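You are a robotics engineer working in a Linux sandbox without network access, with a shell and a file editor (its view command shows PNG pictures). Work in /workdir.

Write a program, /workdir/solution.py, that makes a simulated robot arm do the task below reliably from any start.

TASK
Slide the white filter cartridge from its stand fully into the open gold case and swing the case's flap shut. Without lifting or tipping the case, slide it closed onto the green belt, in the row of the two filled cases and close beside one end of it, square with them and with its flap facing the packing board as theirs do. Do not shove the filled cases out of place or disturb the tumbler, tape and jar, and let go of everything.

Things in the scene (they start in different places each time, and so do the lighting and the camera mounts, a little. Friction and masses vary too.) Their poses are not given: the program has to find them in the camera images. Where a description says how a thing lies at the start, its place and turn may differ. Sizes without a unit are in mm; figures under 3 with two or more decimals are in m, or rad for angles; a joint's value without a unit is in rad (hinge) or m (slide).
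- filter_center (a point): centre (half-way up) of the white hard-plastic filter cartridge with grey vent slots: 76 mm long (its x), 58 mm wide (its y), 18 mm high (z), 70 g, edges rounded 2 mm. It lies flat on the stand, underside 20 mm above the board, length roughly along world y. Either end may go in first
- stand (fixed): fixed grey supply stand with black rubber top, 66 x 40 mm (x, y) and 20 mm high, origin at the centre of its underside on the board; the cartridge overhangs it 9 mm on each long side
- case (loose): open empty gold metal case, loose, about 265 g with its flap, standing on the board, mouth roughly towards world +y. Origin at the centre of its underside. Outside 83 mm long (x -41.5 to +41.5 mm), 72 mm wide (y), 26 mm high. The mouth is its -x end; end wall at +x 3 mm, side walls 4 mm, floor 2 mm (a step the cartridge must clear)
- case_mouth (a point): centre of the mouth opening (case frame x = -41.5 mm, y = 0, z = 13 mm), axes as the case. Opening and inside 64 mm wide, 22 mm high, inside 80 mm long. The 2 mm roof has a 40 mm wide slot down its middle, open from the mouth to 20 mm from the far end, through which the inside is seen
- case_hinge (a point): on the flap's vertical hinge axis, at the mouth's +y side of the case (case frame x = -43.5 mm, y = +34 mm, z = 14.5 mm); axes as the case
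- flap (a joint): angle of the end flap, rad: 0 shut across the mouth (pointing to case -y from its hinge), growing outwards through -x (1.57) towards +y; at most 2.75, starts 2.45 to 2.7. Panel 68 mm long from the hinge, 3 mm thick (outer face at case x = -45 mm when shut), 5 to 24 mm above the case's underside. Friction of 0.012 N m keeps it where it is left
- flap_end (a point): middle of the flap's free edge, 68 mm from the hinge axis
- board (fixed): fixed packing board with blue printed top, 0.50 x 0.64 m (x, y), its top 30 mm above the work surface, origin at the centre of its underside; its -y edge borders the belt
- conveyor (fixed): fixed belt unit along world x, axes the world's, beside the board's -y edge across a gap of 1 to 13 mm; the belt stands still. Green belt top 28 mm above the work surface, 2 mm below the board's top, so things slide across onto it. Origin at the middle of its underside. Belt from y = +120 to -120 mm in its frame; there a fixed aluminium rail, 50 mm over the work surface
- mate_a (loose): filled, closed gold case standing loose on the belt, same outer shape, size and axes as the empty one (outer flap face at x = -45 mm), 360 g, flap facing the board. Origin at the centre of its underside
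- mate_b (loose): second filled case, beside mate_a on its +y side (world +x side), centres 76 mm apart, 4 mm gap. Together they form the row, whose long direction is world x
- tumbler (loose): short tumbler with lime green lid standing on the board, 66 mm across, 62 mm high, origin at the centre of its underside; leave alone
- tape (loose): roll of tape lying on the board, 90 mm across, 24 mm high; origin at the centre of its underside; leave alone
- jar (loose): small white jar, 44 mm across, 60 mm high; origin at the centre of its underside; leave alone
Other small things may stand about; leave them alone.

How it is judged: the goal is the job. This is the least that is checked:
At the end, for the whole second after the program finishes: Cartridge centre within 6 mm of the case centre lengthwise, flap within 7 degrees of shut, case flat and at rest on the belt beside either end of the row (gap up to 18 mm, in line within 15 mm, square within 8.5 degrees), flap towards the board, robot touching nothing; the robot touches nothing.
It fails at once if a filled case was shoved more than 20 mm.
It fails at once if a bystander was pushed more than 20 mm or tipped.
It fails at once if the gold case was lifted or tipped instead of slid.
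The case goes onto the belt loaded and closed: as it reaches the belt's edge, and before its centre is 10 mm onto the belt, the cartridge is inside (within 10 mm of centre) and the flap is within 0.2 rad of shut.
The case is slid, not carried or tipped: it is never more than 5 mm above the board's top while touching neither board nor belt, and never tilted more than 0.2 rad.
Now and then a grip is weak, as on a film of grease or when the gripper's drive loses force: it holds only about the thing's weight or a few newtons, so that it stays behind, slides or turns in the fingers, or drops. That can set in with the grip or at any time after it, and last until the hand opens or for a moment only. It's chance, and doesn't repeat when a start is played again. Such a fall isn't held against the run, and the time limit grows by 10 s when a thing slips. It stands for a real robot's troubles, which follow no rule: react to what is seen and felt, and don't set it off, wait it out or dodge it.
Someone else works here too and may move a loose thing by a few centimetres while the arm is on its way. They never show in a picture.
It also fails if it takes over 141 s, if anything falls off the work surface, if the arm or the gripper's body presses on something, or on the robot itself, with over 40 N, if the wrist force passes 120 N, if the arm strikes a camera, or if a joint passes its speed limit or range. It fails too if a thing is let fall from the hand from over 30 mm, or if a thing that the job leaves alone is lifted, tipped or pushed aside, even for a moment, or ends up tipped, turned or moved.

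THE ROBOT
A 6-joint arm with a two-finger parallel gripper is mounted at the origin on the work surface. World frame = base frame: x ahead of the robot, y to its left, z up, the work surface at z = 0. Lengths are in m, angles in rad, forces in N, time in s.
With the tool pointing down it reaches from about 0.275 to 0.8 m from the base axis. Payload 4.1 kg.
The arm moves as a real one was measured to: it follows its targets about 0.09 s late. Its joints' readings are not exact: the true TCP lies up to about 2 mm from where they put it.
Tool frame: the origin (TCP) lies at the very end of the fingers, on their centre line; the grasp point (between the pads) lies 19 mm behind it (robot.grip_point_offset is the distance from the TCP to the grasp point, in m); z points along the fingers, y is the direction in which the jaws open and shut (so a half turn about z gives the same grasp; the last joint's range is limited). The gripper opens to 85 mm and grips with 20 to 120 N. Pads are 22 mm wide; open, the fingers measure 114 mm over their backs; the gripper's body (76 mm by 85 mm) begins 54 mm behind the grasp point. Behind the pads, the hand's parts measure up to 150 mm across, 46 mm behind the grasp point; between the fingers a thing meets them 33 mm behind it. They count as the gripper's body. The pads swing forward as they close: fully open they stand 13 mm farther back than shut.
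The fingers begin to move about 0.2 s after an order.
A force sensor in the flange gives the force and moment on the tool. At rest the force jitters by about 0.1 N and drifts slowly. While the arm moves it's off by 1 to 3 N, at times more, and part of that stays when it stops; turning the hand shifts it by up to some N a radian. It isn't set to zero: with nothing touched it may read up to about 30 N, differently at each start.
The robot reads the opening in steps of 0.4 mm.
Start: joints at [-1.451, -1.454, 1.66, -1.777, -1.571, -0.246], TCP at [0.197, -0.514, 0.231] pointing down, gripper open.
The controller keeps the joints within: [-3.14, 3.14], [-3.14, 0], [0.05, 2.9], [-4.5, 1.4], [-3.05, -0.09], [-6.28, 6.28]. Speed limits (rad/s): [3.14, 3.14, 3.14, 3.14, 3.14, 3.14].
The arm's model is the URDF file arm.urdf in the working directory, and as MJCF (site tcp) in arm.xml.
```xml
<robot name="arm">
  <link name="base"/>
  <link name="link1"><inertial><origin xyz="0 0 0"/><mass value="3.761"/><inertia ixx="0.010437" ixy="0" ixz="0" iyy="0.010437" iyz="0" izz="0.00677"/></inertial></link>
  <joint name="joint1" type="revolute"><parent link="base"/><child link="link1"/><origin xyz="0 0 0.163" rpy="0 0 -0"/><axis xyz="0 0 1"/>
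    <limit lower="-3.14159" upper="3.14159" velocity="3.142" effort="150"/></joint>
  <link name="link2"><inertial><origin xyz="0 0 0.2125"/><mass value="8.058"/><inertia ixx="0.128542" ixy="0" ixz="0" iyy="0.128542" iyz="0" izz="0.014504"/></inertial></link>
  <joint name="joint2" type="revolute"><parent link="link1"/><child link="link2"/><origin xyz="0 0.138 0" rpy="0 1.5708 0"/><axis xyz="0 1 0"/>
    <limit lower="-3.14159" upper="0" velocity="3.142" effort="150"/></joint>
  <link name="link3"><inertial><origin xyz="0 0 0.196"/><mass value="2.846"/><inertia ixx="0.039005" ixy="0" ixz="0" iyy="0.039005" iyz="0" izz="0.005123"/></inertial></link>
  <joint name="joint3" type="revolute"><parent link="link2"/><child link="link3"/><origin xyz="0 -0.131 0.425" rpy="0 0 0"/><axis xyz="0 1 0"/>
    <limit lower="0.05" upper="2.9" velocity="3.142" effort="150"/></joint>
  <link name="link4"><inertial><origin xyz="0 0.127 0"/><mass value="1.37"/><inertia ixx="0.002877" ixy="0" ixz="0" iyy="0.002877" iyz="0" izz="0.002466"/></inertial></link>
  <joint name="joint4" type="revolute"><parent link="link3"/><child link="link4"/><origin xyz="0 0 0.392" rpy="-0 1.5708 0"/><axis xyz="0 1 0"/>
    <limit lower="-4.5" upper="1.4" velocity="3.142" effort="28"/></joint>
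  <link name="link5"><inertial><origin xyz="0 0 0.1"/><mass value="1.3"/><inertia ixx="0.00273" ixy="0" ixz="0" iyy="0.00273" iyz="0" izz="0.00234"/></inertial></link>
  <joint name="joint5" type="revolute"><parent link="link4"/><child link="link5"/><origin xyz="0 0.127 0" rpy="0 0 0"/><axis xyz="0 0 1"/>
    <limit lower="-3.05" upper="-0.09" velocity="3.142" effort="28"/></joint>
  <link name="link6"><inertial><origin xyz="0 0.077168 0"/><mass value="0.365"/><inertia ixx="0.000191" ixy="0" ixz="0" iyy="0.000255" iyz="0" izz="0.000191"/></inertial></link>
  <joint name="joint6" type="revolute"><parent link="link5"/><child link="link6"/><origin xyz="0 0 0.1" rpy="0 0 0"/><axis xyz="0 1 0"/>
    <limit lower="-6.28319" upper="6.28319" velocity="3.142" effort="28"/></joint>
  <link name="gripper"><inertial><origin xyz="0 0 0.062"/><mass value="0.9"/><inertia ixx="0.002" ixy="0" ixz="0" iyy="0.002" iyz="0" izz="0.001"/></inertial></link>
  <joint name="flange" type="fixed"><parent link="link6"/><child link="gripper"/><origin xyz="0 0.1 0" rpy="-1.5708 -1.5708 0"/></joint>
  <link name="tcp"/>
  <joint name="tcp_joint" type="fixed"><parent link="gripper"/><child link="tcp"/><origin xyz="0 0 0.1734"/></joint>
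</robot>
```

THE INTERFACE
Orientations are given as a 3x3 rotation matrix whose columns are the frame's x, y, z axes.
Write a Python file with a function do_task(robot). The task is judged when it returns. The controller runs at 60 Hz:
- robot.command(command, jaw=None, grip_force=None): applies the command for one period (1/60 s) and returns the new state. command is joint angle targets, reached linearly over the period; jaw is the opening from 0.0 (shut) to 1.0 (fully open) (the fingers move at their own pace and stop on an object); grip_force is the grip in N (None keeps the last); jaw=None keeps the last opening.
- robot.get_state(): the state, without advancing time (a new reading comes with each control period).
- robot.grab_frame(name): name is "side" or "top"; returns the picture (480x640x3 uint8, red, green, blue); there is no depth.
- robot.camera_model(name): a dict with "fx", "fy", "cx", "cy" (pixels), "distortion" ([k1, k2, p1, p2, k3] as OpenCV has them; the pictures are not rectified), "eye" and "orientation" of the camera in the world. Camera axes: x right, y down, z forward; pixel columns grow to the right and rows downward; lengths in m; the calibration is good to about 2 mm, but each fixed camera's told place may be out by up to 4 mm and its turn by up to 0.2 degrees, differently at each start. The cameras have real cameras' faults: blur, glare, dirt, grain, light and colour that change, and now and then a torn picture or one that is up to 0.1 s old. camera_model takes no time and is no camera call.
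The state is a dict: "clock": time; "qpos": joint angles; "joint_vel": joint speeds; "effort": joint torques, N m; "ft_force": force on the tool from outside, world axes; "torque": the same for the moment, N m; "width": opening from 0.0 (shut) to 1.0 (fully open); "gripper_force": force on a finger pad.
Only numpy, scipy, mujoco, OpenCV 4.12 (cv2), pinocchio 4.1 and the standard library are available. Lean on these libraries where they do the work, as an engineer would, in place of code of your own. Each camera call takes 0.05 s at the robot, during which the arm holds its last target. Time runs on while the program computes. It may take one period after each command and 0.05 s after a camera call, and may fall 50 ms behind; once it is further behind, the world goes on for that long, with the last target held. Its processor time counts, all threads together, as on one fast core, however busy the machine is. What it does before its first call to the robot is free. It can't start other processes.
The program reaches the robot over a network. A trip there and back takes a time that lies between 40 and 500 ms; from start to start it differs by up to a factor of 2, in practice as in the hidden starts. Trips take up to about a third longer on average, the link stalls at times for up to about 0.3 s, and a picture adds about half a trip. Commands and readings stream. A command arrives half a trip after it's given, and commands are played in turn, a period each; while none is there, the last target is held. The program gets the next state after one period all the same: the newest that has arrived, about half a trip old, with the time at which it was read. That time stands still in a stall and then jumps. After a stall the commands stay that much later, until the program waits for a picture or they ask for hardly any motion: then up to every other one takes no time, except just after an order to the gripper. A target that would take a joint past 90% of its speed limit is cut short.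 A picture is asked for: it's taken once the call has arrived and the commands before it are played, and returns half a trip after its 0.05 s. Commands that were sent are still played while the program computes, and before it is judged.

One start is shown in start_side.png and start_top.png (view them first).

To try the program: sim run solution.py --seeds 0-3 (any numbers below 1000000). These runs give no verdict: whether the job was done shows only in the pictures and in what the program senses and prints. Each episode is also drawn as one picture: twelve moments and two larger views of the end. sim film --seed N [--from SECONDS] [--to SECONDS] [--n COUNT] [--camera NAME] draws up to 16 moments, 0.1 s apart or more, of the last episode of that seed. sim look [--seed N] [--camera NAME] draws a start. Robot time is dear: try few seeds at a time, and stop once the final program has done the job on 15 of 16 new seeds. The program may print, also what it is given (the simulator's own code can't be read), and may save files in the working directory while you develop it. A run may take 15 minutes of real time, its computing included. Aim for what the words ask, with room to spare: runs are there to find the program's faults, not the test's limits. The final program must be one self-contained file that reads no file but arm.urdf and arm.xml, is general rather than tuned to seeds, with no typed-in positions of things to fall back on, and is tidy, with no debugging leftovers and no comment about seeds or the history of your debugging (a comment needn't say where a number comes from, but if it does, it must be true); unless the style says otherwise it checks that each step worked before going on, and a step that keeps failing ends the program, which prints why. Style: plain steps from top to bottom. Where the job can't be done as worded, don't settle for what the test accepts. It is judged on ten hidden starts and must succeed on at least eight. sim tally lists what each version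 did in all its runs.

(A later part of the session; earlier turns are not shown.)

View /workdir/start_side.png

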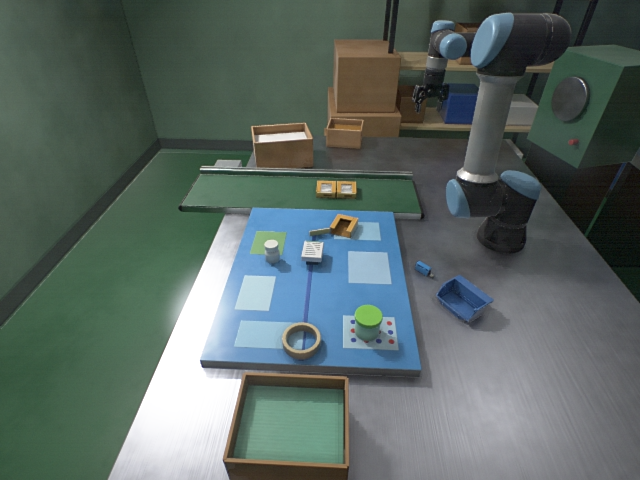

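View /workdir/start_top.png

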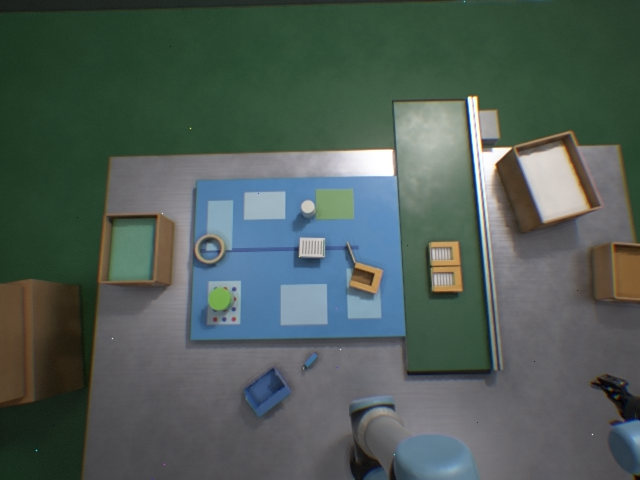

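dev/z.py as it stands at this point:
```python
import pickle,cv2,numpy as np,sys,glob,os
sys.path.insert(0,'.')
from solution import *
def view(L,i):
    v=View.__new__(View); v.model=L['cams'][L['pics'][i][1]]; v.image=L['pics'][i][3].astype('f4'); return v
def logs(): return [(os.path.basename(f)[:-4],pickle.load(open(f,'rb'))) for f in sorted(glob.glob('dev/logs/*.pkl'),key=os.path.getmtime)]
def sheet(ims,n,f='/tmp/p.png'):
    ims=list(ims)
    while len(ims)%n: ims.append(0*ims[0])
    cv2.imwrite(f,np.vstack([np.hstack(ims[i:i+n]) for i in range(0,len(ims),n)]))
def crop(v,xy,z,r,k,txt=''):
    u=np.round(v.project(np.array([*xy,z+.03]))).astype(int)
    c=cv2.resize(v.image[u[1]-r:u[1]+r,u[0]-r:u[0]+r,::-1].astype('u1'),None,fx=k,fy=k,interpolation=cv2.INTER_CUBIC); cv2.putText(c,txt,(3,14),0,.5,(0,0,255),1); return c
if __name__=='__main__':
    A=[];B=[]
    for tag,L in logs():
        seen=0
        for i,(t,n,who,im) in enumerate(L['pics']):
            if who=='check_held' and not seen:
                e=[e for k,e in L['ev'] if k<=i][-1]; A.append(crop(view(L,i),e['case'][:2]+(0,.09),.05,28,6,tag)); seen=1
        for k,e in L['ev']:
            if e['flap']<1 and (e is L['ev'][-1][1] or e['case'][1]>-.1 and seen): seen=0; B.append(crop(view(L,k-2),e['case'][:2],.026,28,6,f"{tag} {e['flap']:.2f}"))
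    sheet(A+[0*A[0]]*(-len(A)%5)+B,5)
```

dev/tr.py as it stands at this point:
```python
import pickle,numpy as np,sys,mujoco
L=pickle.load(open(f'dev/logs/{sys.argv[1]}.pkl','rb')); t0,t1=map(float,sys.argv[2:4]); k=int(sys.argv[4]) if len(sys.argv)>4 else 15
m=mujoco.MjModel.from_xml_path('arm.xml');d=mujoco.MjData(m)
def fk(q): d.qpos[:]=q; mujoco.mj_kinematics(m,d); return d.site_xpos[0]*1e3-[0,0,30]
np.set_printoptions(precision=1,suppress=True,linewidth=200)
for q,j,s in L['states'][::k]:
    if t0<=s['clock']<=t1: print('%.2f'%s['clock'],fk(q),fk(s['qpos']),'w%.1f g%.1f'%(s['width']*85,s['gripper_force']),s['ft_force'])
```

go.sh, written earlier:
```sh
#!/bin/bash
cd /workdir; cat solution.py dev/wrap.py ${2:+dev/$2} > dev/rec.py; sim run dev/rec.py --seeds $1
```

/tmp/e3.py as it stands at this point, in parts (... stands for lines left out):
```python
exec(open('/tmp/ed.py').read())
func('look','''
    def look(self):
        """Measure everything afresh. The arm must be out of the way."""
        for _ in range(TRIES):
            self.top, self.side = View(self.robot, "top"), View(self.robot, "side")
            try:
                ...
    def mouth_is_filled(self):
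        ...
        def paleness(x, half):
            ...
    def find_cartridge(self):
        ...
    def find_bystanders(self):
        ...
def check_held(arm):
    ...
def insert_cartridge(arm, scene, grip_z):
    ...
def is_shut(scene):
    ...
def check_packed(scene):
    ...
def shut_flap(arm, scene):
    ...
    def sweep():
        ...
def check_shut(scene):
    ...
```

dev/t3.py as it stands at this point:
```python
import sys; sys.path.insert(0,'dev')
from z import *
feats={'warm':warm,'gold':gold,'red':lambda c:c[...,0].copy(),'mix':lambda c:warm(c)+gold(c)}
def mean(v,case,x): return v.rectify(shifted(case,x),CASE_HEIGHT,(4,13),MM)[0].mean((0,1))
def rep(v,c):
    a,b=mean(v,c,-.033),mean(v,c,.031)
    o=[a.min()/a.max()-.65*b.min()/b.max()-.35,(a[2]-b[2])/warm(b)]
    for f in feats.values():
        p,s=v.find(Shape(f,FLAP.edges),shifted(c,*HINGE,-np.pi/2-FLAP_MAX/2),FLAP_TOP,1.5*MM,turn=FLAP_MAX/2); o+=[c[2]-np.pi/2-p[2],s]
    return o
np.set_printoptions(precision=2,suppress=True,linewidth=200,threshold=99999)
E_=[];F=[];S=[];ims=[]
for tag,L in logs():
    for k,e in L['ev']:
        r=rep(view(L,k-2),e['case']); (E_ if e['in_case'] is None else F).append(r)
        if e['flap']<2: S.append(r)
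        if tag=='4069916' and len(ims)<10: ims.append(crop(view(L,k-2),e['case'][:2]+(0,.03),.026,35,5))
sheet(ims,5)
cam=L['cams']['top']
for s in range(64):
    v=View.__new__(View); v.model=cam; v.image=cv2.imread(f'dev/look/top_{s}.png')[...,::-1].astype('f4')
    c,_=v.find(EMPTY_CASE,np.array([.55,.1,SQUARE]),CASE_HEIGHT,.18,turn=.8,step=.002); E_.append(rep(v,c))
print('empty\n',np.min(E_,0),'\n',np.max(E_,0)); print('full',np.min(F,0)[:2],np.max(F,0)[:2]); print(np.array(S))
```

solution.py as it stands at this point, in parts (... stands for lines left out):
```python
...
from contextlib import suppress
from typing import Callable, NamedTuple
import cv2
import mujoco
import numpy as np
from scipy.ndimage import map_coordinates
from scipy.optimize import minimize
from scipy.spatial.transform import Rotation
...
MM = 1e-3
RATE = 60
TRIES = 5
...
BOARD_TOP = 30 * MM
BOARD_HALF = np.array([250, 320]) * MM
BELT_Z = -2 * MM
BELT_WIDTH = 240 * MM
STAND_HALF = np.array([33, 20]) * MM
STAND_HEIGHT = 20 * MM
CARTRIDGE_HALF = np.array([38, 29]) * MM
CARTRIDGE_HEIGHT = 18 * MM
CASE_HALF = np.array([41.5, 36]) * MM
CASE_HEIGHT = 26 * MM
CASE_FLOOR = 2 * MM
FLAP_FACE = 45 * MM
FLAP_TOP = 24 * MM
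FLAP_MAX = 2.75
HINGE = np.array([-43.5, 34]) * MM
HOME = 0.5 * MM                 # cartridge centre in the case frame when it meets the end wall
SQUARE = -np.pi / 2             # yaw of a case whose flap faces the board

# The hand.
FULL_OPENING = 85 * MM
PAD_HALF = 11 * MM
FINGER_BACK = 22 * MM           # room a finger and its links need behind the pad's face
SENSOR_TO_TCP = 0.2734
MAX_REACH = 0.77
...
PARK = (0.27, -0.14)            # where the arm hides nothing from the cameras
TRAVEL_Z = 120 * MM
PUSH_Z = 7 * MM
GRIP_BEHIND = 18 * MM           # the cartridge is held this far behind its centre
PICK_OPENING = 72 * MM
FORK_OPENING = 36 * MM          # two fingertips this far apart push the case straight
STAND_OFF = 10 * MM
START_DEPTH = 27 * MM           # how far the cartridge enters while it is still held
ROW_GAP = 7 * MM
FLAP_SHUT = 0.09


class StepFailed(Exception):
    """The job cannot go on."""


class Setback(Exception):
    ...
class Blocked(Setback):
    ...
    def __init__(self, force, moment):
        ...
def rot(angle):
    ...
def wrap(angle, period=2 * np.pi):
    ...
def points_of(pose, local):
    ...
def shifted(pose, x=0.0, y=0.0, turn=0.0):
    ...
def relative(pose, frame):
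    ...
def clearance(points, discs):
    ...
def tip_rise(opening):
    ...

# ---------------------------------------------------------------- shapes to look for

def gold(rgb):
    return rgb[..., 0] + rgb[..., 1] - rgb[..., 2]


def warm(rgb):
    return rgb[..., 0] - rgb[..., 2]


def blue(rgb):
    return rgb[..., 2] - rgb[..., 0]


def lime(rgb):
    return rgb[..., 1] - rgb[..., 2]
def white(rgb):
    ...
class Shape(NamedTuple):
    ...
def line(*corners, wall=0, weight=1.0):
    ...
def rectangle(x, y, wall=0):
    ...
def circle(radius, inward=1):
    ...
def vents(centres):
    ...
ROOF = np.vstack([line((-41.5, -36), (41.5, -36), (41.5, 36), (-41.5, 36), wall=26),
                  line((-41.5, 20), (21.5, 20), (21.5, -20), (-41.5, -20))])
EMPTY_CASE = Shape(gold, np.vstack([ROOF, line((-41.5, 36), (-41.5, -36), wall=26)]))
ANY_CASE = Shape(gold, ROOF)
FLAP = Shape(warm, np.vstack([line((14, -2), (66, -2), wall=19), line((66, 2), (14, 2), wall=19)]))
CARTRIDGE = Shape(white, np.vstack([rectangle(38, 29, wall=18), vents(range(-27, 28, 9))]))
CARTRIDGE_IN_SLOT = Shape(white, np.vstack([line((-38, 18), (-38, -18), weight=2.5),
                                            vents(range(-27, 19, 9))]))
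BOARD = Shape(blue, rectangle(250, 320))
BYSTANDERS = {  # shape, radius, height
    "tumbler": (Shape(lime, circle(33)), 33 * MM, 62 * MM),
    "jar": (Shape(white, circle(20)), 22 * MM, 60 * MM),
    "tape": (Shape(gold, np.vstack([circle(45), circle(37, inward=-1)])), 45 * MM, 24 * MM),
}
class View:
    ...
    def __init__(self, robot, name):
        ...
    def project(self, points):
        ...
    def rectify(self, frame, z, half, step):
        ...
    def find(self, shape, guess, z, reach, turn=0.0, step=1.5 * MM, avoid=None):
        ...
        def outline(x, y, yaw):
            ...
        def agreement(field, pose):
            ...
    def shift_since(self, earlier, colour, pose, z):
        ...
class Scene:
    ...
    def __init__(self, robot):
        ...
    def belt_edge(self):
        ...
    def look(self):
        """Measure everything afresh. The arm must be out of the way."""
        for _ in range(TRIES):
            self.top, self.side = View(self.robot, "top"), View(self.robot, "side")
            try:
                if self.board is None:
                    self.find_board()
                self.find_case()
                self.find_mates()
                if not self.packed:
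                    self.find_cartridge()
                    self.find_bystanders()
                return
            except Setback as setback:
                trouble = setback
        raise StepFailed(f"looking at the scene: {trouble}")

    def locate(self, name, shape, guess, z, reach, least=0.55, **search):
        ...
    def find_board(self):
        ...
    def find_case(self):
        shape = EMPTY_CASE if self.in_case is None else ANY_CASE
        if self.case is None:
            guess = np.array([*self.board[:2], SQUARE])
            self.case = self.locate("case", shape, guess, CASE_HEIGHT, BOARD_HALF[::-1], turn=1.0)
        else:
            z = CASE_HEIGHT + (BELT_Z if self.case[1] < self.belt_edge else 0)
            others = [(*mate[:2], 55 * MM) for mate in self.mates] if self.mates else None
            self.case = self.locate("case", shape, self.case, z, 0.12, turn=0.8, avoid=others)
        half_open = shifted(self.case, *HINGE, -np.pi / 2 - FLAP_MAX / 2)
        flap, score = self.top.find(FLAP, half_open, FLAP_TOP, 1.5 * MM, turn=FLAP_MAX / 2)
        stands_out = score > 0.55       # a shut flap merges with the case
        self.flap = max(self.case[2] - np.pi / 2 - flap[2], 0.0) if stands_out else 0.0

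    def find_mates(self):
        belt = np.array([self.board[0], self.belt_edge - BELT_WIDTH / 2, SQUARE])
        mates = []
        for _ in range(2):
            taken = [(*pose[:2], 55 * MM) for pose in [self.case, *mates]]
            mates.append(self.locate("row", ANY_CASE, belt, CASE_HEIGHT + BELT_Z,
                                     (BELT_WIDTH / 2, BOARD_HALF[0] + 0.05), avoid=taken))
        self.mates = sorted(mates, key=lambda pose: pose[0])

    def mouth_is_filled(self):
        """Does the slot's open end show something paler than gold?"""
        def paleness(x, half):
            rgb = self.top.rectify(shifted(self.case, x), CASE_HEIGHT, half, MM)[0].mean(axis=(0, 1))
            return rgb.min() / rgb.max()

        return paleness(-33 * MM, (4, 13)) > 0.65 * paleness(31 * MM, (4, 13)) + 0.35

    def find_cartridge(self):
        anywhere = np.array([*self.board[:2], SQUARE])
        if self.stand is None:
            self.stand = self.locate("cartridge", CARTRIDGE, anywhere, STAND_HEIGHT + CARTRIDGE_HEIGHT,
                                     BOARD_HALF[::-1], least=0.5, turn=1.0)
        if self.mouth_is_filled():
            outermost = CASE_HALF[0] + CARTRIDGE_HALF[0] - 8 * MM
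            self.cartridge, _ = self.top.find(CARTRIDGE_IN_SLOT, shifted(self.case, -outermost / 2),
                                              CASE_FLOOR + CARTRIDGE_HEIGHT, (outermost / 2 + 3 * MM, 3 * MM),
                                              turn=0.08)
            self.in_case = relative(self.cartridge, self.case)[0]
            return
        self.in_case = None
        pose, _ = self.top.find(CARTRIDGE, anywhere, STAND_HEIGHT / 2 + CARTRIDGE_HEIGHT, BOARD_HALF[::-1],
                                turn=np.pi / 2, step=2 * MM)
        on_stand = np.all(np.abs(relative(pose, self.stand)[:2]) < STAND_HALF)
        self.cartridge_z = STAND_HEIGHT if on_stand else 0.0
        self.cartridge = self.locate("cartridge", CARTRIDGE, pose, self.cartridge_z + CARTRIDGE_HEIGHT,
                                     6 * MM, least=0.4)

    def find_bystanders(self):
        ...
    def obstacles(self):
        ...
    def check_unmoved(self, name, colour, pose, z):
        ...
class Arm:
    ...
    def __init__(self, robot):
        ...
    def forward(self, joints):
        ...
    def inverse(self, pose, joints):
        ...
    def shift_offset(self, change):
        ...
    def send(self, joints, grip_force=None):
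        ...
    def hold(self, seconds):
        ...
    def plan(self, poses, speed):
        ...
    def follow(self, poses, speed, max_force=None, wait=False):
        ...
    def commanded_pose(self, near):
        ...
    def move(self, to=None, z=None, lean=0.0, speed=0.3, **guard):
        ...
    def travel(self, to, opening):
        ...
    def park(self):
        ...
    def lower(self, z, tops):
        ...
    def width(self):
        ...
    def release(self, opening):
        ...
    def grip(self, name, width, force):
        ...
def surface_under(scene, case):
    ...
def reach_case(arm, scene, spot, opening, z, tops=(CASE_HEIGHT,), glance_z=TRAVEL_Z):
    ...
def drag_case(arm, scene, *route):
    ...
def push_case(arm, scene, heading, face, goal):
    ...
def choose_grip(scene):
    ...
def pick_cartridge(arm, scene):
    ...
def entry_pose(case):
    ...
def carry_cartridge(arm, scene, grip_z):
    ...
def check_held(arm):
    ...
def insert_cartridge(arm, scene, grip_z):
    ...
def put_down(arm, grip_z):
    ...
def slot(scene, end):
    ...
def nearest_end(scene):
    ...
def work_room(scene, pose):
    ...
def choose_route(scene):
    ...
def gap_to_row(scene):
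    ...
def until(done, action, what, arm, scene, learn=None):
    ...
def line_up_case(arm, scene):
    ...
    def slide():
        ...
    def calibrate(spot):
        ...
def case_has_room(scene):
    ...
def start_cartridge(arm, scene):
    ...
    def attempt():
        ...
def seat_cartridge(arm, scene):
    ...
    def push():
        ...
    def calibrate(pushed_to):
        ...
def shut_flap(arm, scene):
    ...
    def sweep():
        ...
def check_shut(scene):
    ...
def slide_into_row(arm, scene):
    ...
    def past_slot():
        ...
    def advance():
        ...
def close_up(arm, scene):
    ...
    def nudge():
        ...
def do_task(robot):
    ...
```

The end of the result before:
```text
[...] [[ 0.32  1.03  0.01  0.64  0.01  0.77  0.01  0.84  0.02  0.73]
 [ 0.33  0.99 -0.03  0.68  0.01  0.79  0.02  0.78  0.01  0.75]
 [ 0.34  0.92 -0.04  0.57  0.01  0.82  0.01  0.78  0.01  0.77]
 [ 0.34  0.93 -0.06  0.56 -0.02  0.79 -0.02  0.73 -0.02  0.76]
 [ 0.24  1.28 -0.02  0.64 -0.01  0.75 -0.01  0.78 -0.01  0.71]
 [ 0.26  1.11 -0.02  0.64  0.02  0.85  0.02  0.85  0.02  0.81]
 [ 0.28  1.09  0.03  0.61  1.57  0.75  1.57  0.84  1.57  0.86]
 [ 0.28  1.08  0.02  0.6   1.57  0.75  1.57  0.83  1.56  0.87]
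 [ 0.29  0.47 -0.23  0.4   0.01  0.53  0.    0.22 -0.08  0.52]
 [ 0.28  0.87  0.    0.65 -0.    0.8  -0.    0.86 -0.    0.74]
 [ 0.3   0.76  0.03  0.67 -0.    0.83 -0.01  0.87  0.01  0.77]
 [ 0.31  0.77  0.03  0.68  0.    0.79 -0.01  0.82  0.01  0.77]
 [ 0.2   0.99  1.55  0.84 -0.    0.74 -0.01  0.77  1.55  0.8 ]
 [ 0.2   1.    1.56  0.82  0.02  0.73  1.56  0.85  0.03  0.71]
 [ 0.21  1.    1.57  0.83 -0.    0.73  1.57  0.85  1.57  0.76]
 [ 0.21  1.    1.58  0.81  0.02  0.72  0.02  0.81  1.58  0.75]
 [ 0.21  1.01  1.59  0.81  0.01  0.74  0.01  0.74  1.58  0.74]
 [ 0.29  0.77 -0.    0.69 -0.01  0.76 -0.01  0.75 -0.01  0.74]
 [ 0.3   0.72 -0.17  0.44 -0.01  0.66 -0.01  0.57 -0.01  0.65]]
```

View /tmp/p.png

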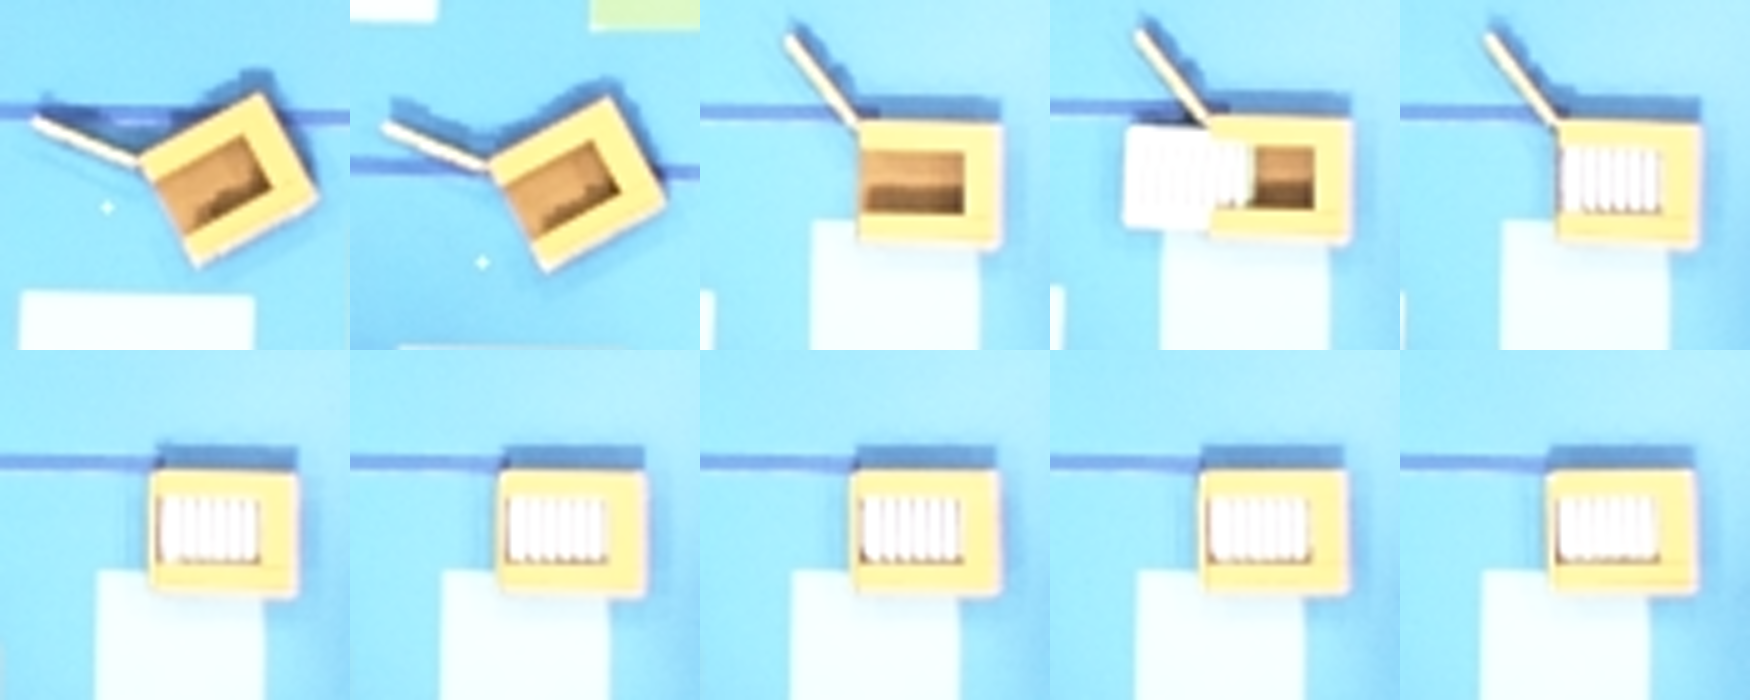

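```bash
cd /workdir; cat > /tmp/e4.py <<'E'
exec(open('/tmp/ed.py').read())
a=s.index("        half_open = shifted"); b=s.index("    def find_mates")
s=s[:a]+'''
    def find_flap(self):
        """The flap's angle: the ray from the hinge along which a thin gold line stands out most."""
        def tint(frame, z, half):
            rgb = self.top.rectify(frame, z, half, MM)[0]
            return gold(rgb) - blue(rgb)

        angles = np.arange(0, FLAP_MAX, 0.03)
        ridges = []
        for angle in angles:
            strip = tint(shifted(shifted(self.case, *HINGE, -np.pi / 2 - angle), 44 * MM), FLAP_TOP, (20, 7))
            ridges.append(np.median(strip[:, 7] - np.maximum(strip[:, 0], strip[:, -1])))
        contrast = np.ptp(np.percentile(tint(self.case, CASE_HEIGHT, (70, 60)), (20, 90)))
        stands_out = max(ridges) > 0.12 * contrast      # a shut flap may merge with the case
        self.flap = angles[np.argmax(ridges)] if stands_out else 0.0
        self.dbg = ridges/contrast, angles

'''+s[b:]
rep("                self.find_case()\n","                self.find_case()\n                self.find_flap()\n")
func('mouth_is_filled','''
    def mouth_is_filled(self):
        """Does the slot's open end show white, which holds more blue than the gold roof does?"""
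        inside, roof = (self.top.rectify(shifted(self.case, x), CASE_HEIGHT, (4, 13), MM)[0].mean(axis=(0, 1))
                        for x in (-33 * MM, 31 * MM))
        return inside[2] - roof[2] > 0.25 * (roof[0] - roof[2])
''','    ')
rep('''def warm(rgb):
    return rgb[..., 0] - rgb[..., 2]


''','')
s=re.sub(r'FLAP = Shape.*\n','',s)
save()
E
python3 /tmp/e4.py; sed -i "s/'FLAP',//" dev/wrap.py; cat > dev/t3.py <<'E'
import sys; sys.path.insert(0,'dev')
from z import *
def rep(v,c):
    s=Scene(None); s.top=v; s.case=c; s.find_flap(); r,a=s.dbg
    return [s.flap,r.max(),r[(a>.14)&(a<2.3)].max()]
np.set_printoptions(precision=2,suppress=True,linewidth=200,threshold=99999)
O=[];S=[]
for tag,L in logs():
    for k,e in L['ev']: (S if e['flap']<2 else O).append(rep(view(L,k-2),e['case']))
cam=L['cams']['top']
for s in range(64):
    v=View.__new__(View); v.model=cam; v.image=cv2.imread(f'dev/look/top_{s}.png')[...,::-1].astype('f4')
    c,_=v.find(EMPTY_CASE,np.array([.55,.1,SQUARE]),CASE_HEIGHT,.18,turn=.8,step=.002); O.append(rep(v,c))
print('open\n',np.min(O,0),'\n',np.max(O,0)); print(np.array(S).T)
E
python3 dev/t3.py
```

```text
open
 [ 2.4   0.16 -0.  ] 
 [2.7  0.64 0.06]
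[[ 0.    0.    0.06  0.09  0.    0.09  0.    0.    0.    0.    0.09  0.09  0.    0.    0.    0.    0.    0.    0.  ]
 [ 0.02  0.11  0.14  0.16  0.01  0.33  0.05  0.05  0.    0.08  0.28  0.31  0.1   0.14  0.16  0.11  0.13  0.04 -0.  ]
 [ 0.   -0.    0.    0.    0.    0.    0.05  0.05  0.    0.    0.01  0.    0.05  0.04  0.04  0.03  0.04  0.   -0.  ]]
```

```bash
cd /workdir; cat > /tmp/e5.py <<'E'
exec(open('/tmp/ed.py').read())
rep("            strip = tint(shifted(shifted(self.case, *HINGE, -np.pi / 2 - angle), 44 * MM), FLAP_TOP, (20, 7))\n",
"            ray = shifted(self.case, *HINGE, -np.pi / 2 - angle)\n            strip = tint(shifted(ray, 44 * MM), FLAP_MIDDLE, (20, 7))\n")
rep("FLAP_TOP = 24 * MM\n","FLAP_TOP = 24 * MM\nFLAP_MIDDLE = 14.5 * MM\n")
rep("0.12 * contrast","0.11 * contrast")
rep("FLAP_SHUT = 0.09","FLAP_SHUT = 0.1")
save()
E
python3 /tmp/e5.py; python3 dev/t3.py; sed -i '/self.dbg/d' solution.py; dev/go.sh 9-12
```

```text
open
 [ 2.43  0.16 -0.  ] 
 [2.73 0.65 0.05]
[[ 0.    0.    0.    0.    0.    0.    0.    0.    0.    0.    0.03  0.03  0.    0.    0.    0.    0.    0.    0.  ]
 [ 0.02  0.09  0.15  0.17  0.01  0.35  0.04  0.05  0.    0.09  0.28  0.29  0.06  0.12  0.14  0.09  0.1   0.04 -0.  ]
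 [ 0.   -0.    0.    0.    0.    0.    0.04  0.05  0.    0.    0.02  0.01  0.05  0.04  0.04  0.03  0.04  0.   -0.  ]]
seed 9: ran (101.73 s, 3.52 s of it while the program computed)
  peaks (forces smoothed over 0.04 s; joint_speed as a share of its limit): {'wrist_N': 4.93, 'joint_speed': 0.56}; upsets: ['case was moved 22 mm at 4.3 s']
  printed:
    [   2.4] case (567.3 4.8 -95.3) flap 2.67 cart (585.3 236.8 -66.0) in None row (605.8 -223.1) (682.6 -223.2) ESE[0.95] ASE[0.91, 0.72] CGE[0.91, 0.87, 0.91]
    [   2.4]     offset [-1.5  2.6]
    [   5.7]     glance 20.6
    lining up the case: the case has been moved
    [   9.9] case (548.3 -6.1 -95.2) flap 2.67 cart (585.3 236.7 -66.0) in None row (605.8 -223.1) (682.7 -223.1) ESE[0.92] ASE[0.91, 0.73] CGE[0.87, 0.91]
    [  21.2] case (529.8 2.0 -90.4) flap 2.67 cart (585.3 236.8 -66.0) in None row (605.9 -223.2) (682.6 -223.3) ESE[0.88] ASE[0.91, 0.72] CGE[0.87, 0.9]
    [  21.2]     offset [-4.5  2.6]
    [  31.4]     insert_cartridge (-0.1 -0.3 0.1) 0.87
    [  39.2] case (529.7 2.1 -90.3) flap 2.67 cart (529.3 55.8 -92.6) in -53.7 row (605.9 -223.2) (682.4 -223.2) ESE[0.9] ASE[0.91, 0.71] COT[0.85]
    [  51.5] case (529.9 -2.2 -90.1) flap 2.67 cart (530.4 -2.2 -90.3) in -0.1 row (605.9 -223.3) (682.7 -223.1) ASE[0.91, 0.91, 0.72] COT[0.83]
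    [  51.5]     offset [-4.5 -1.6]
    [  64.4] case (529.9 -3.5 -89.9) flap 0.00 cart (530.4 -2.2 -90.3) in -0.1 row (605.8 -223.3) (682.5 -223.3) ASE[0.93, 0.91, 0.72]
    [  75.2] case (526.7 -3.4 -89.9) flap 0.00 cart (530.4 -2.2 -90.3) in -0.1 row (605.9 -223.3) (682.8 -223.3) ASE[0.92, 0.9, 0.72]
    [  84.5]     glance 54.0
    sliding the case into the row: the row has been moved
    [  88.4] case (526.0 -127.8 -90.3) flap 0.00 cart (530.4 -2.2 -90.3) in -0.1 row (606.0 -223.4) (682.7 -223.2) ASE[0.91, 0.91, 0.73]
    [ 100.0] case (525.7 -224.2 -90.8) flap 0.03 cart (530.4 -2.2 -90.3) in -0.1 row (606.1 -223.2) (682.8 -223.3) ASE[0.92, 0.9, 0.73]
    Done: the case is loaded, shut and in the row.
    log 3961439
seed 10: ran (69.04 s, 2.37 s of it while the program computed)
  peaks (forces smoothed over 0.04 s; joint_speed as a share of its limit): {'wrist_N': 8.58, 'joint_speed': 0.57}
  printed:
    [   1.8] case (524.2 58.3 -78.6) flap 2.70 cart (556.5 300.8 -89.7) in None row (437.0 -230.0) (514.3 -230.2) ESE[0.97] ASE[0.95, 0.94] CGE[0.95, 0.9, 0.95]
    [   1.8]     offset [-0.3  2.9]
    [  13.5] case (592.3 -0.8 -89.8) flap 2.70 cart (556.5 300.8 -89.7) in None row (437.0 -229.9) (514.3 -230.2) ESE[0.97] ASE[0.94, 0.94] CGE[0.9, 0.95]
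    [  13.5]     offset [0.6 2.9]
    [  23.1]     insert_cartridge (-0.0 -0.0 -0.0) 0.97
    [  30.3] case (592.3 -0.7 -89.9) flap 2.70 cart (590.0 52.9 -89.9) in -53.6 row (437.0 -230.0) (514.3 -230.2) ESE[0.93] ASE[0.94, 0.94] COT[0.95]
    [  41.6] case (592.6 -7.1 -90.5) flap 2.70 cart (593.1 -7.4 -90.0) in 0.3 row (437.0 -230.0) (514.3 -230.3) ASE[0.95, 0.95, 0.94] COT[0.86]
    [  41.6]     offset [0.6 1.1]
    [  53.6] case (592.5 -8.4 -90.0) flap 0.00 cart (593.1 -7.4 -90.0) in 0.3 row (437.0 -230.0) (514.3 -230.3) ASE[0.97, 0.95, 0.94]
    [  67.5] case (591.9 -230.8 -90.1) flap 0.00 cart (593.1 -7.4 -90.0) in 0.3 row (437.0 -230.0) (513.9 -230.2) ASE[0.92, 0.95, 0.91]
    Done: the case is loaded, shut and in the row.
    log 4236327
seed 11: ran (69.28 s, 2.56 s of it while the program computed)
  peaks (forces smoothed over 0.04 s; joint_speed as a share of its limit): {'wrist_N': 6.07, 'joint_speed': 0.57}
  printed:
    [   1.9] case (554.5 12.1 -83.5) flap 2.67 cart (530.3 324.0 -78.0) in None row (402.0 -236.8) (480.1 -237.0) ESE[0.91] ASE[0.94, 0.94] CGE[0.81, 0.81, 0.81]
    [   1.9]     offset [ 4.3 -0.4]
    [  12.8] case (558.5 -1.1 -89.9) flap 2.67 cart (529.9 323.7 -77.8) in None row (402.1 -236.9) (479.8 -236.3) ESE[0.93] ASE[0.94, 0.96] CGE[0.9, 0.93]
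    [  12.8]     offset [ 4.9 -0.4]
    [  22.7]     insert_cartridge (-1.7 1.9 -0.4) 0.76
    [  22.7]     insert_cartridge (-0.0 0.0 0.0) 0.76
    [  30.0] case (558.5 -0.4 -90.2) flap 2.67 cart (561.9 54.4 -89.5) in -54.8 row (402.2 -236.3) (479.8 -236.1) ESE[0.83] ASE[0.94, 0.96] COT[0.88]
    [  41.5] case (558.2 -9.8 -90.0) flap 2.67 cart (558.4 -10.3 -90.3) in 0.6 row (402.2 -236.6) (479.8 -236.2) ASE[0.88, 0.94, 0.96] COT[0.89]
    [  41.5]     offset [4.9 1. ]
    [  53.5] case (558.5 -10.7 -89.1) flap 0.00 cart (558.4 -10.3 -90.3) in 0.6 row (401.3 -238.6) (480.3 -238.0) ASE[0.91, 0.79, 0.85]
    [  67.7] case (559.0 -240.6 -90.2) flap 0.03 cart (558.4 -10.3 -90.3) in 0.6 row (402.0 -236.9) (479.6 -237.1) ASE[0.95, 0.94, 0.93]
    Done: the case is loaded, shut and in the row.
    log 3950341
seed 12: ran (94.78 s, 2.99 s of it while the program computed)
  peaks (forces smoothed over 0.04 s; joint_speed as a share of its limit): {'wrist_N': 9.4, 'joint_speed': 0.57}
  printed:
    [   2.1] case (515.9 110.8 -66.6) flap 2.58 cart (422.5 317.1 -107.5) in None row (445.6 -222.4) (523.4 -222.7) ESE[0.93] ASE[0.94, 0.92] CGE[0.93, 0.88, 0.93]
    [   2.1]     offset [ 0.3 -0.3]
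    [  15.3] case (602.6 2.5 -89.9) flap 2.58 cart (422.6 317.0 -107.4) in None row (445.7 -222.3) (523.4 -222.7) ESE[0.97] ASE[0.94, 0.92] CGE[0.88, 0.92]
    [  15.3]     offset [ 0.1 -0.3]
    [  25.8]     insert_cartridge (0.1 0.0 0.1) 0.97
    starting the cartridge: the hand met something (10 N)
    [  35.6] case (602.6 2.5 -90.0) flap 2.58 cart (602.9 90.9 -90.8) in None row (445.6 -222.3) (523.4 -222.7) ESE[0.97] ASE[0.94, 0.92] CGE[0.9, 0.92]
    [  45.4]     insert_cartridge (0.1 0.0 0.1) 0.97
    [  53.1] case (602.6 2.7 -90.0) flap 2.58 cart (602.7 56.6 -89.9) in -53.9 row (445.6 -222.3) (523.4 -222.7) ESE[0.92] ASE[0.94, 0.92] COT[0.95]
    [  65.5] case (602.9 -4.7 -90.3) flap 2.58 cart (602.9 -4.8 -89.5) in 0.1 row (445.6 -222.3) (523.4 -222.7) ASE[0.95, 0.94, 0.92] COT[0.81]
    [  65.5]     offset [ 0.1 -1.3]
    [  78.3] case (602.9 -6.2 -89.8) flap 0.00 cart (602.9 -4.8 -89.5) in 0.1 row (445.6 -222.3) (523.4 -222.7) ASE[0.93, 0.94, 0.92]
    [  87.4]     glance 4.0
    [  93.2] case (602.2 -223.2 -90.1) flap 0.00 cart (602.9 -4.8 -89.5) in 0.1 row (445.7 -222.3) (523.1 -222.7) ASE[0.92, 0.94, 0.88]
    Done: the case is loaded, shut and in the row.
    log 4077666
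seed 9 drawn, picture: /workdir/pics/film_16_9.png
seed 10 drawn, picture: /workdir/pics/film_16_10.png
seed 11 drawn, picture: /workdir/pics/film_16_11.png
seed 12 drawn, picture: /workdir/pics/film_16_12.png
4 run
```

```bash
cd /workdir; python3 dev/tr.py 4077666 25.3 28 5; cat > dev/t4.py <<'E'
import sys; sys.path.insert(0,'dev')
from z import *
D=dict(logs()); ims=[]
L=D['3961439']
for i,p in enumerate(L['pics']):
    if 74<p[0]<85 and p[1]=='side': ims.append(crop(view(L,i),(.58,-.17),.026,45,4,f'{p[0]:.1f}'))
L=D['3950341']
for i,p in enumerate(L['pics']):
    if p[1]=='top': ims.append(crop(view(L,i),(.52,-.1),.026,60,3,f'{p[0]:.1f}'))
sheet(ims,5)
E
python3 dev/t4.py
```

View /tmp/p.png

```text
25.34 [602.5 109.6  39. ] [602.6 109.7  39.9] w56.8 g39.1 [ 2.2  6.7 -2.8]
25.43 [602.5 109.6  37.5] [602.6 109.7  39.9] w56.8 g39.1 [ 2.1  6.7 -2.8]
25.50 [602.6 109.7  36. ] [602.6 109.7  39.9] w56.8 g39.1 [ 1.8  6.8 -2.6]
25.59 [602.5 109.6  34.3] [602.6 109.7  39.9] w56.8 g39.1 [ 2.   6.5 -2.5]
25.68 [602.5 109.7  33.2] [602.6 109.7  39.9] w56.8 g39.1 [ 1.6  7.3 -2.1]
25.74 [602.6 109.7  33. ] [602.3 109.9  39.4] w56.8 g39.1 [ 1.6  7.9 -3.6]
25.82 [602.6 109.7  33. ] [602.1 110.2  38.3] w56.8 g39.1 [ 1.3  8.3 -2.8]
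25.90 [602.6 109.7  32.5] [602.  110.2  36.9] w56.8 g39.1 [ 1.   8.5 -2.9]
26.02 [602.6 109.7  30.3] [602.5 108.8  36.4] w56.8 g39.1 [ 2.   9.4 -2.4]
26.08 [602.6 109.7  27.8] [602.2 110.   35. ] w56.8 g39.1 [ 2.3  8.9 -2.8]
26.18 [602.6 109.7  25.4] [602.3 109.6  33.6] w56.8 g39.1 [ 3.1  6.7 -1.7]
26.26 [602.6 109.7  22.9] [602.5 108.9  33. ] w56.8 g39.1 [ 2.1  6.2 -1.4]
26.35 [602.6 109.7  20.5] [602.7 108.9  33. ] w56.8 g39.1 [ 1.2  7.2 -1.9]
26.43 [602.6 109.7  18. ] [602.7 109.3  32.7] w56.8 g39.1 [ 2.   7.5 -2.1]
26.49 [602.6 109.7  15.5] [602.7 109.5  31.3] w56.8 g39.1 [ 1.8  7.5 -1.5]
26.57 [602.6 109.7  13.1] [602.6 109.6  29.2] w56.8 g39.1 [ 1.6  7.4 -1.8]
26.68 [602.6 109.7  10.6] [602.6 109.7  26. ] w56.8 g39.1 [ 2.1  7.4 -1.5]
26.76 [602.6 109.7   8.2] [602.6 109.7  23.5] w56.8 g39.1 [ 2.2  7.3 -2.2]
26.83 [602.6 109.7   5.7] [602.6 109.7  21.3] w56.8 g39.1 [ 1.5  7.1 -1.2]
26.92 [602.6 109.7   3.5] [602.6 109.7  18.8] w56.8 g39.1 [ 2.1  6.7 -0.7]
27.00 [602.6 109.7   3. ] [602.6 109.7  16.4] w56.8 g39.1 [ 2.   7.7 -1.8]
27.08 [602.6 109.7   3. ] [602.6 109.7  13.9] w56.8 g39.1 [ 2.1  7.8 -1.6]
27.17 [602.6 109.7   3. ] [602.6 109.7  11.4] w56.8 g39.1 [ 2.2  8.  -1.2]
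27.27 [602.6 109.7   3.2] [602.9 110.    9. ] w56.8 g40.0 [ 1.3 10.2  6.8]
27.33 [602.6 109.7   7.6] [603.  110.1   7.2] w56.8 g40.3 [ 1.7 11.8  6.3]
27.43 [602.6 109.7  14.1] [603.1 110.1   4.8] w56.8 g40.5 [ 1.8 12.1  7.4]
27.51 [602.6 109.7  20.6] [603.  110.1   3.8] w56.8 g40.6 [ 2.  11.9  6.6]
27.58 [602.6 109.7  27.1] [603.1 110.1   3.7] w56.8 g40.6 [ 1.1 11.6  7.3]
27.66 [602.6 109.7  32.4] [603.1 110.1   3.7] w56.8 g40.6 [ 1.3 11.7  7.1]
27.74 [602.6 109.7  33. ] [602.9 110.    4.6] w56.8 g40.0 [ 2.4  7.4 -0.1]
27.85 [602.6 109.7  32.5] [602.5 109.7   8.2] w56.8 g39.7 [ 1.8  7.7 -3.4]
27.88 [602.6 109.7  30.9] [602.5 109.7   9.6] w56.8 g39.7 [ 1.7  6.  -3. ]
27.93 [602.6 109.7  29.2] [602.5 109.7  13. ] w56.8 g39.7 [ 0.9  6.4 -2.4]
```

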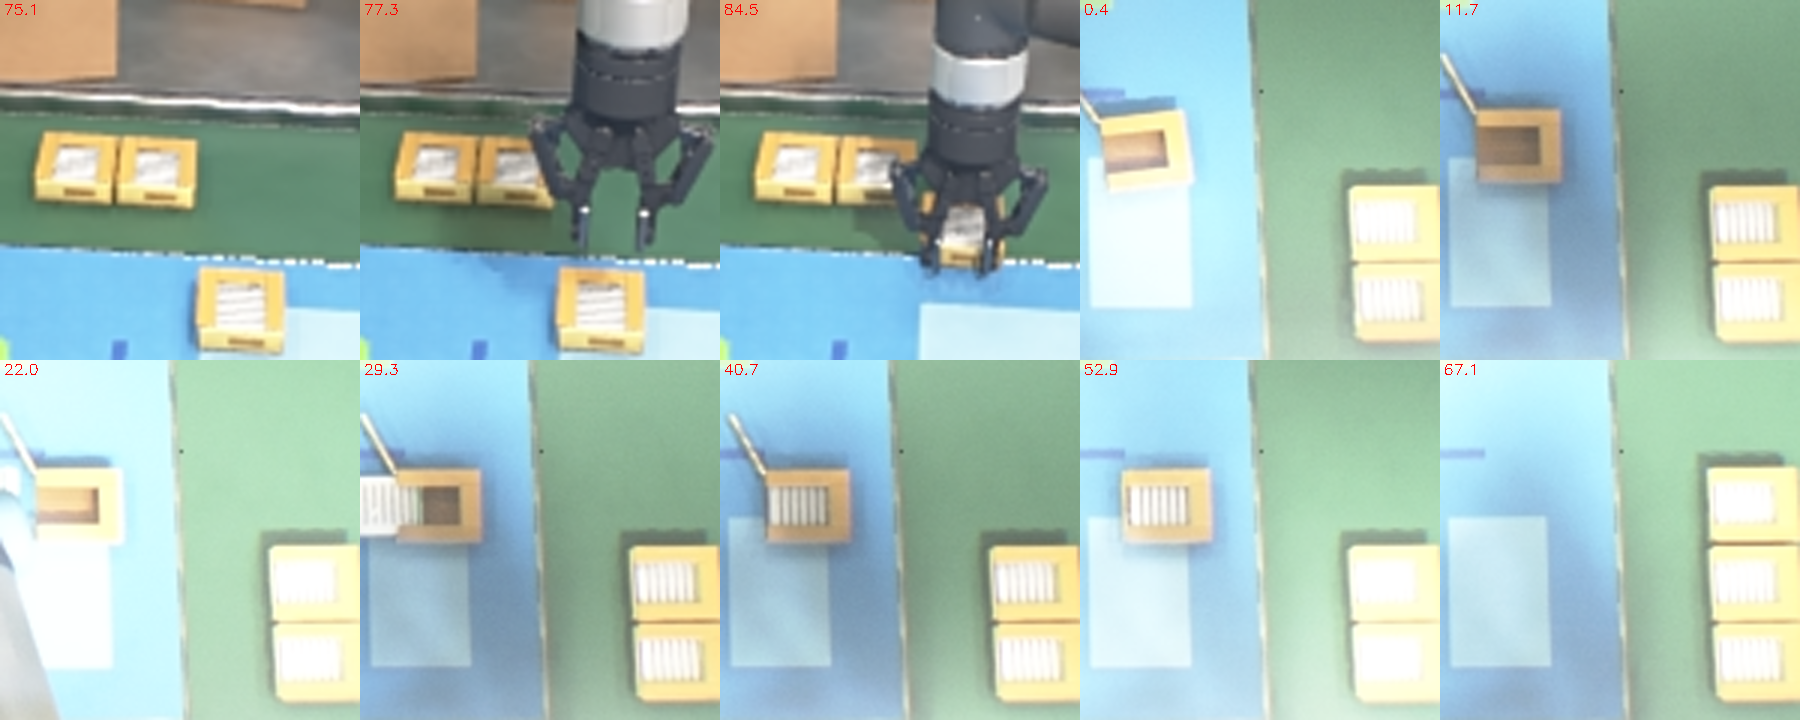

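```bash
cd /workdir; python3 dev/tr.py 4077666 18.5 25.3 6; sim film --seed 12 --from 20.5 --to 28 --n 16
```

```text
18.59 [428.  333.9  32.5] [428.  333.9  63. ] w72.0 g0.0 [ 1.4  7.9 -0.7]
18.71 [428.  333.9  32.1] [428.2 333.9  61.1] w72.0 g0.0 [3.  7.5 1.3]
18.77 [428.  333.9  31.7] [428.4 334.1  54.8] w72.0 g0.0 [1.9 7.6 0.3]
18.85 [428.  333.9  31.2] [428.2 334.   43.2] w72.0 g0.0 [ 2.7  8.3 -1.4]
18.98 [428.  333.9  30.8] [427.8 333.7  33. ] w72.0 g0.0 [ 2.6  7.5 -1.6]
19.10 [428.  333.9  30.3] [428.  333.8  32.5] w72.0 g0.0 [ 2.   7.5 -1. ]
19.20 [428.  333.9  29.9] [428.  333.9  32.3] w72.0 g0.0 [ 2.2  7.9 -0.8]
19.30 [428.  333.9  29.4] [428.  333.9  31.9] w72.0 g0.0 [ 2.   7.9 -0.5]
19.41 [428.  333.9  29. ] [428.  333.9  31.4] w72.0 g0.0 [ 2.5  8.2 -0.6]
19.50 [428.  333.9  28.6] [428.  333.9  31. ] w72.0 g0.0 [ 2.2  7.9 -0.9]
19.60 [428.  333.9  28.1] [428.  333.9  30.5] w72.0 g0.0 [ 1.9  8.  -1. ]
19.70 [428.  333.9  27.7] [428.1 333.9  30.1] w72.0 g0.0 [ 2.3  7.8 -1.2]
19.80 [428.  333.9  27.2] [428.  333.9  29.6] w72.0 g0.0 [ 2.4  7.7 -1.2]
19.90 [428.  333.9  27.1] [428.1 333.9  29.2] w72.0 g0.0 [ 2.2  7.7 -1.1]
19.98 [428.  333.9  27.1] [428.  333.9  28.9] w72.0 g0.0 [ 1.9  7.6 -1.4]
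20.04 [428.  333.9  27.1] [428.  333.9  28.6] w72.0 g0.0 [ 1.8  8.1 -0.8]
20.14 [428.  333.9  27.1] [428.  333.9  28.1] w72.0 g0.0 [ 1.9  7.7 -0.4]
20.26 [428.  333.9  27.1] [428.  333.9  27.6] w72.0 g0.0 [ 3.1  7.8 -0.7]
20.38 [428.  333.9  27.1] [428.  333.9  27.2] w72.0 g0.0 [ 2.5  7.7 -1.1]
20.49 [428.1 333.9  25.1] [428.  333.9  27.1] w72.0 g0.0 [ 2.4  7.7 -0.9]
20.59 [428.  333.9  20.3] [428.  333.9  27.1] w72.0 g0.0 [ 2.4  7.8 -0.6]
20.71 [428.  333.9  19. ] [428.  333.9  27.1] w72.0 g0.0 [ 2.4  8.3 -0.9]
20.79 [428.  333.9  19. ] [428.  333.9  27.1] w72.0 g0.0 [ 2.5  7.9 -0.8]
20.91 [428.  333.9  19. ] [428.1 333.9  26.9] w72.0 g0.0 [ 2.4  8.1 -0.4]
20.96 [428.  333.9  19. ] [428.2 333.9  25.9] w72.0 g0.0 [ 2.6  7.7 -0.1]
21.06 [428.  333.9  19. ] [428.1 333.9  22. ] w72.0 g0.0 [ 2.   7.7 -0.9]
21.20 [428.  333.9  19. ] [428.  333.8  19. ] w72.0 g0.0 [ 2.1  7.3 -1.3]
21.30 [428.  333.9  19. ] [428.  333.9  19. ] w72.0 g0.0 [ 2.1  7.2 -1.2]
21.34 [428.  333.9  19. ] [428.  333.9  19. ] w71.6 g0.0 [ 2.   7.3 -1. ]
21.48 [428.  333.9  19. ] [428.1 333.9  19.2] w56.8 g32.7 [1.3 7.5 1.1]
21.56 [428.  333.9  19. ] [428.1 333.9  19.2] w56.8 g32.8 [1.7 7.2 1.3]
21.70 [428.  333.9  19.5] [428.1 333.9  19.2] w56.8 g32.8 [1.7 7.3 1.3]
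21.81 [428.  333.9  26. ] [428.1 333.9  19.2] w56.8 g32.8 [1.7 7.3 1.4]
21.91 [428.  333.9  32.5] [428.1 333.9  19.2] w56.8 g32.8 [1.5 7.4 1.4]
22.00 [428.1 333.8  33. ] [428.1 333.9  19.2] w56.8 g32.8 [1.7 7.2 1.6]
22.09 [431.9 329.   33. ] [428.1 333.9  19.2] w56.8 g32.8 [1.8 7.3 1.5]
22.19 [443.3 314.3  33. ] [427.9 333.8  19.9] w56.8 g32.4 [ 1.2  7.2 -2.9]
22.27 [455.5 298.7  33. ] [427.9 333.8  24.4] w56.8 g32.4 [ 1.7  8.1 -2.8]
22.38 [467.6 283.1  33. ] [428.1 333.9  31.4] w56.8 g39.1 [ 2.   7.8 -2. ]
22.48 [479.8 267.4  33. ] [428.2 333.8  33. ] w56.8 g39.0 [ 2.4  7.5 -2.9]
22.57 [492.  251.8  33. ] [431.  330.1  33. ] w56.8 g39.0 [ 0.4  8.3 -3.3]
22.68 [504.2 236.1  33. ] [437.2 322.2  33. ] w56.8 g39.0 [ 0.6 10.3 -2.2]
22.77 [516.4 220.5  33. ] [445.9 311.   33. ] w56.8 g39.0 [ 0.6  8.  -1.5]
22.91 [528.5 204.9  33. ] [463. 289.  33.] w56.8 g39.0 [ 2.2  7.6 -1.8]
22.98 [540.7 189.2  33. ] [471.2 278.6  33. ] w56.8 g39.0 [ 3.2  8.3 -1.4]
23.09 [552.9 173.6  33. ] [484.5 261.4  33. ] w56.8 g39.0 [ 0.5  8.2 -1.2]
23.17 [565.1 157.9  33. ] [493.5 249.9  33. ] w56.8 g39.0 [ 0.7  7.1 -1.7]
23.27 [577.3 142.3  33. ] [505.7 234.3  33. ] w56.8 g39.1 [ 2.   8.7 -0.3]
23.38 [589.4 126.7  33. ] [519.9 216.   32.9] w56.8 g39.1 [ 2.2  7.7 -2.1]
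23.48 [600.1 112.9  33. ] [532.1 200.4  33. ] w56.8 g39.1 [ 2.1  8.  -2.5]
23.61 [602.6 109.7  33. ] [547.3 180.9  33. ] w56.8 g39.1 [ 2.6  7.9 -2.6]
23.70 [602.6 109.7  33. ] [558.4 166.5  33. ] w56.8 g39.1 [ 1.7  6.5 -1.7]
23.81 [602.5 109.7  33.4] [571.6 149.6  33. ] w56.8 g39.1 [ 1.   7.3 -2.1]
23.90 [602.5 109.7  35. ] [582.8 135.2  33. ] w56.8 g39.1 [ 2.4  7.9 -0.8]
23.96 [602.6 109.7  37. ] [589.9 126.1  33. ] w56.8 g39.1 [ 1.2  6.8 -2.2]
24.06 [602.5 109.6  38.7] [599.7 113.4  33. ] w56.8 g39.1 [ 3.1  6.7 -2.4]
24.17 [602.5 109.6  39.8] [602.4 109.7  32.9] w56.8 g39.1 [ 1.6  7.5 -2.3]
24.30 [602.6 109.7  40. ] [602.5 108.9  33.1] w56.8 g39.1 [ 1.2  4.2 -2.4]
24.40 [602.6 109.7  40. ] [602.4 108.6  34.3] w56.8 g39.1 [ 1.2  5.6 -1.7]
25.16 [602.6 109.7  40. ] [602.6 109.7  39.9] w56.8 g39.1 [ 2.   6.8 -2.4]
25.27 [602.5 109.6  39.6] [602.6 109.7  40. ] w56.8 g39.1 [ 2.3  6.7 -2.4]
picture: /workdir/pics/part_0_12.png
```

View /workdir/pics/part_0_12.png

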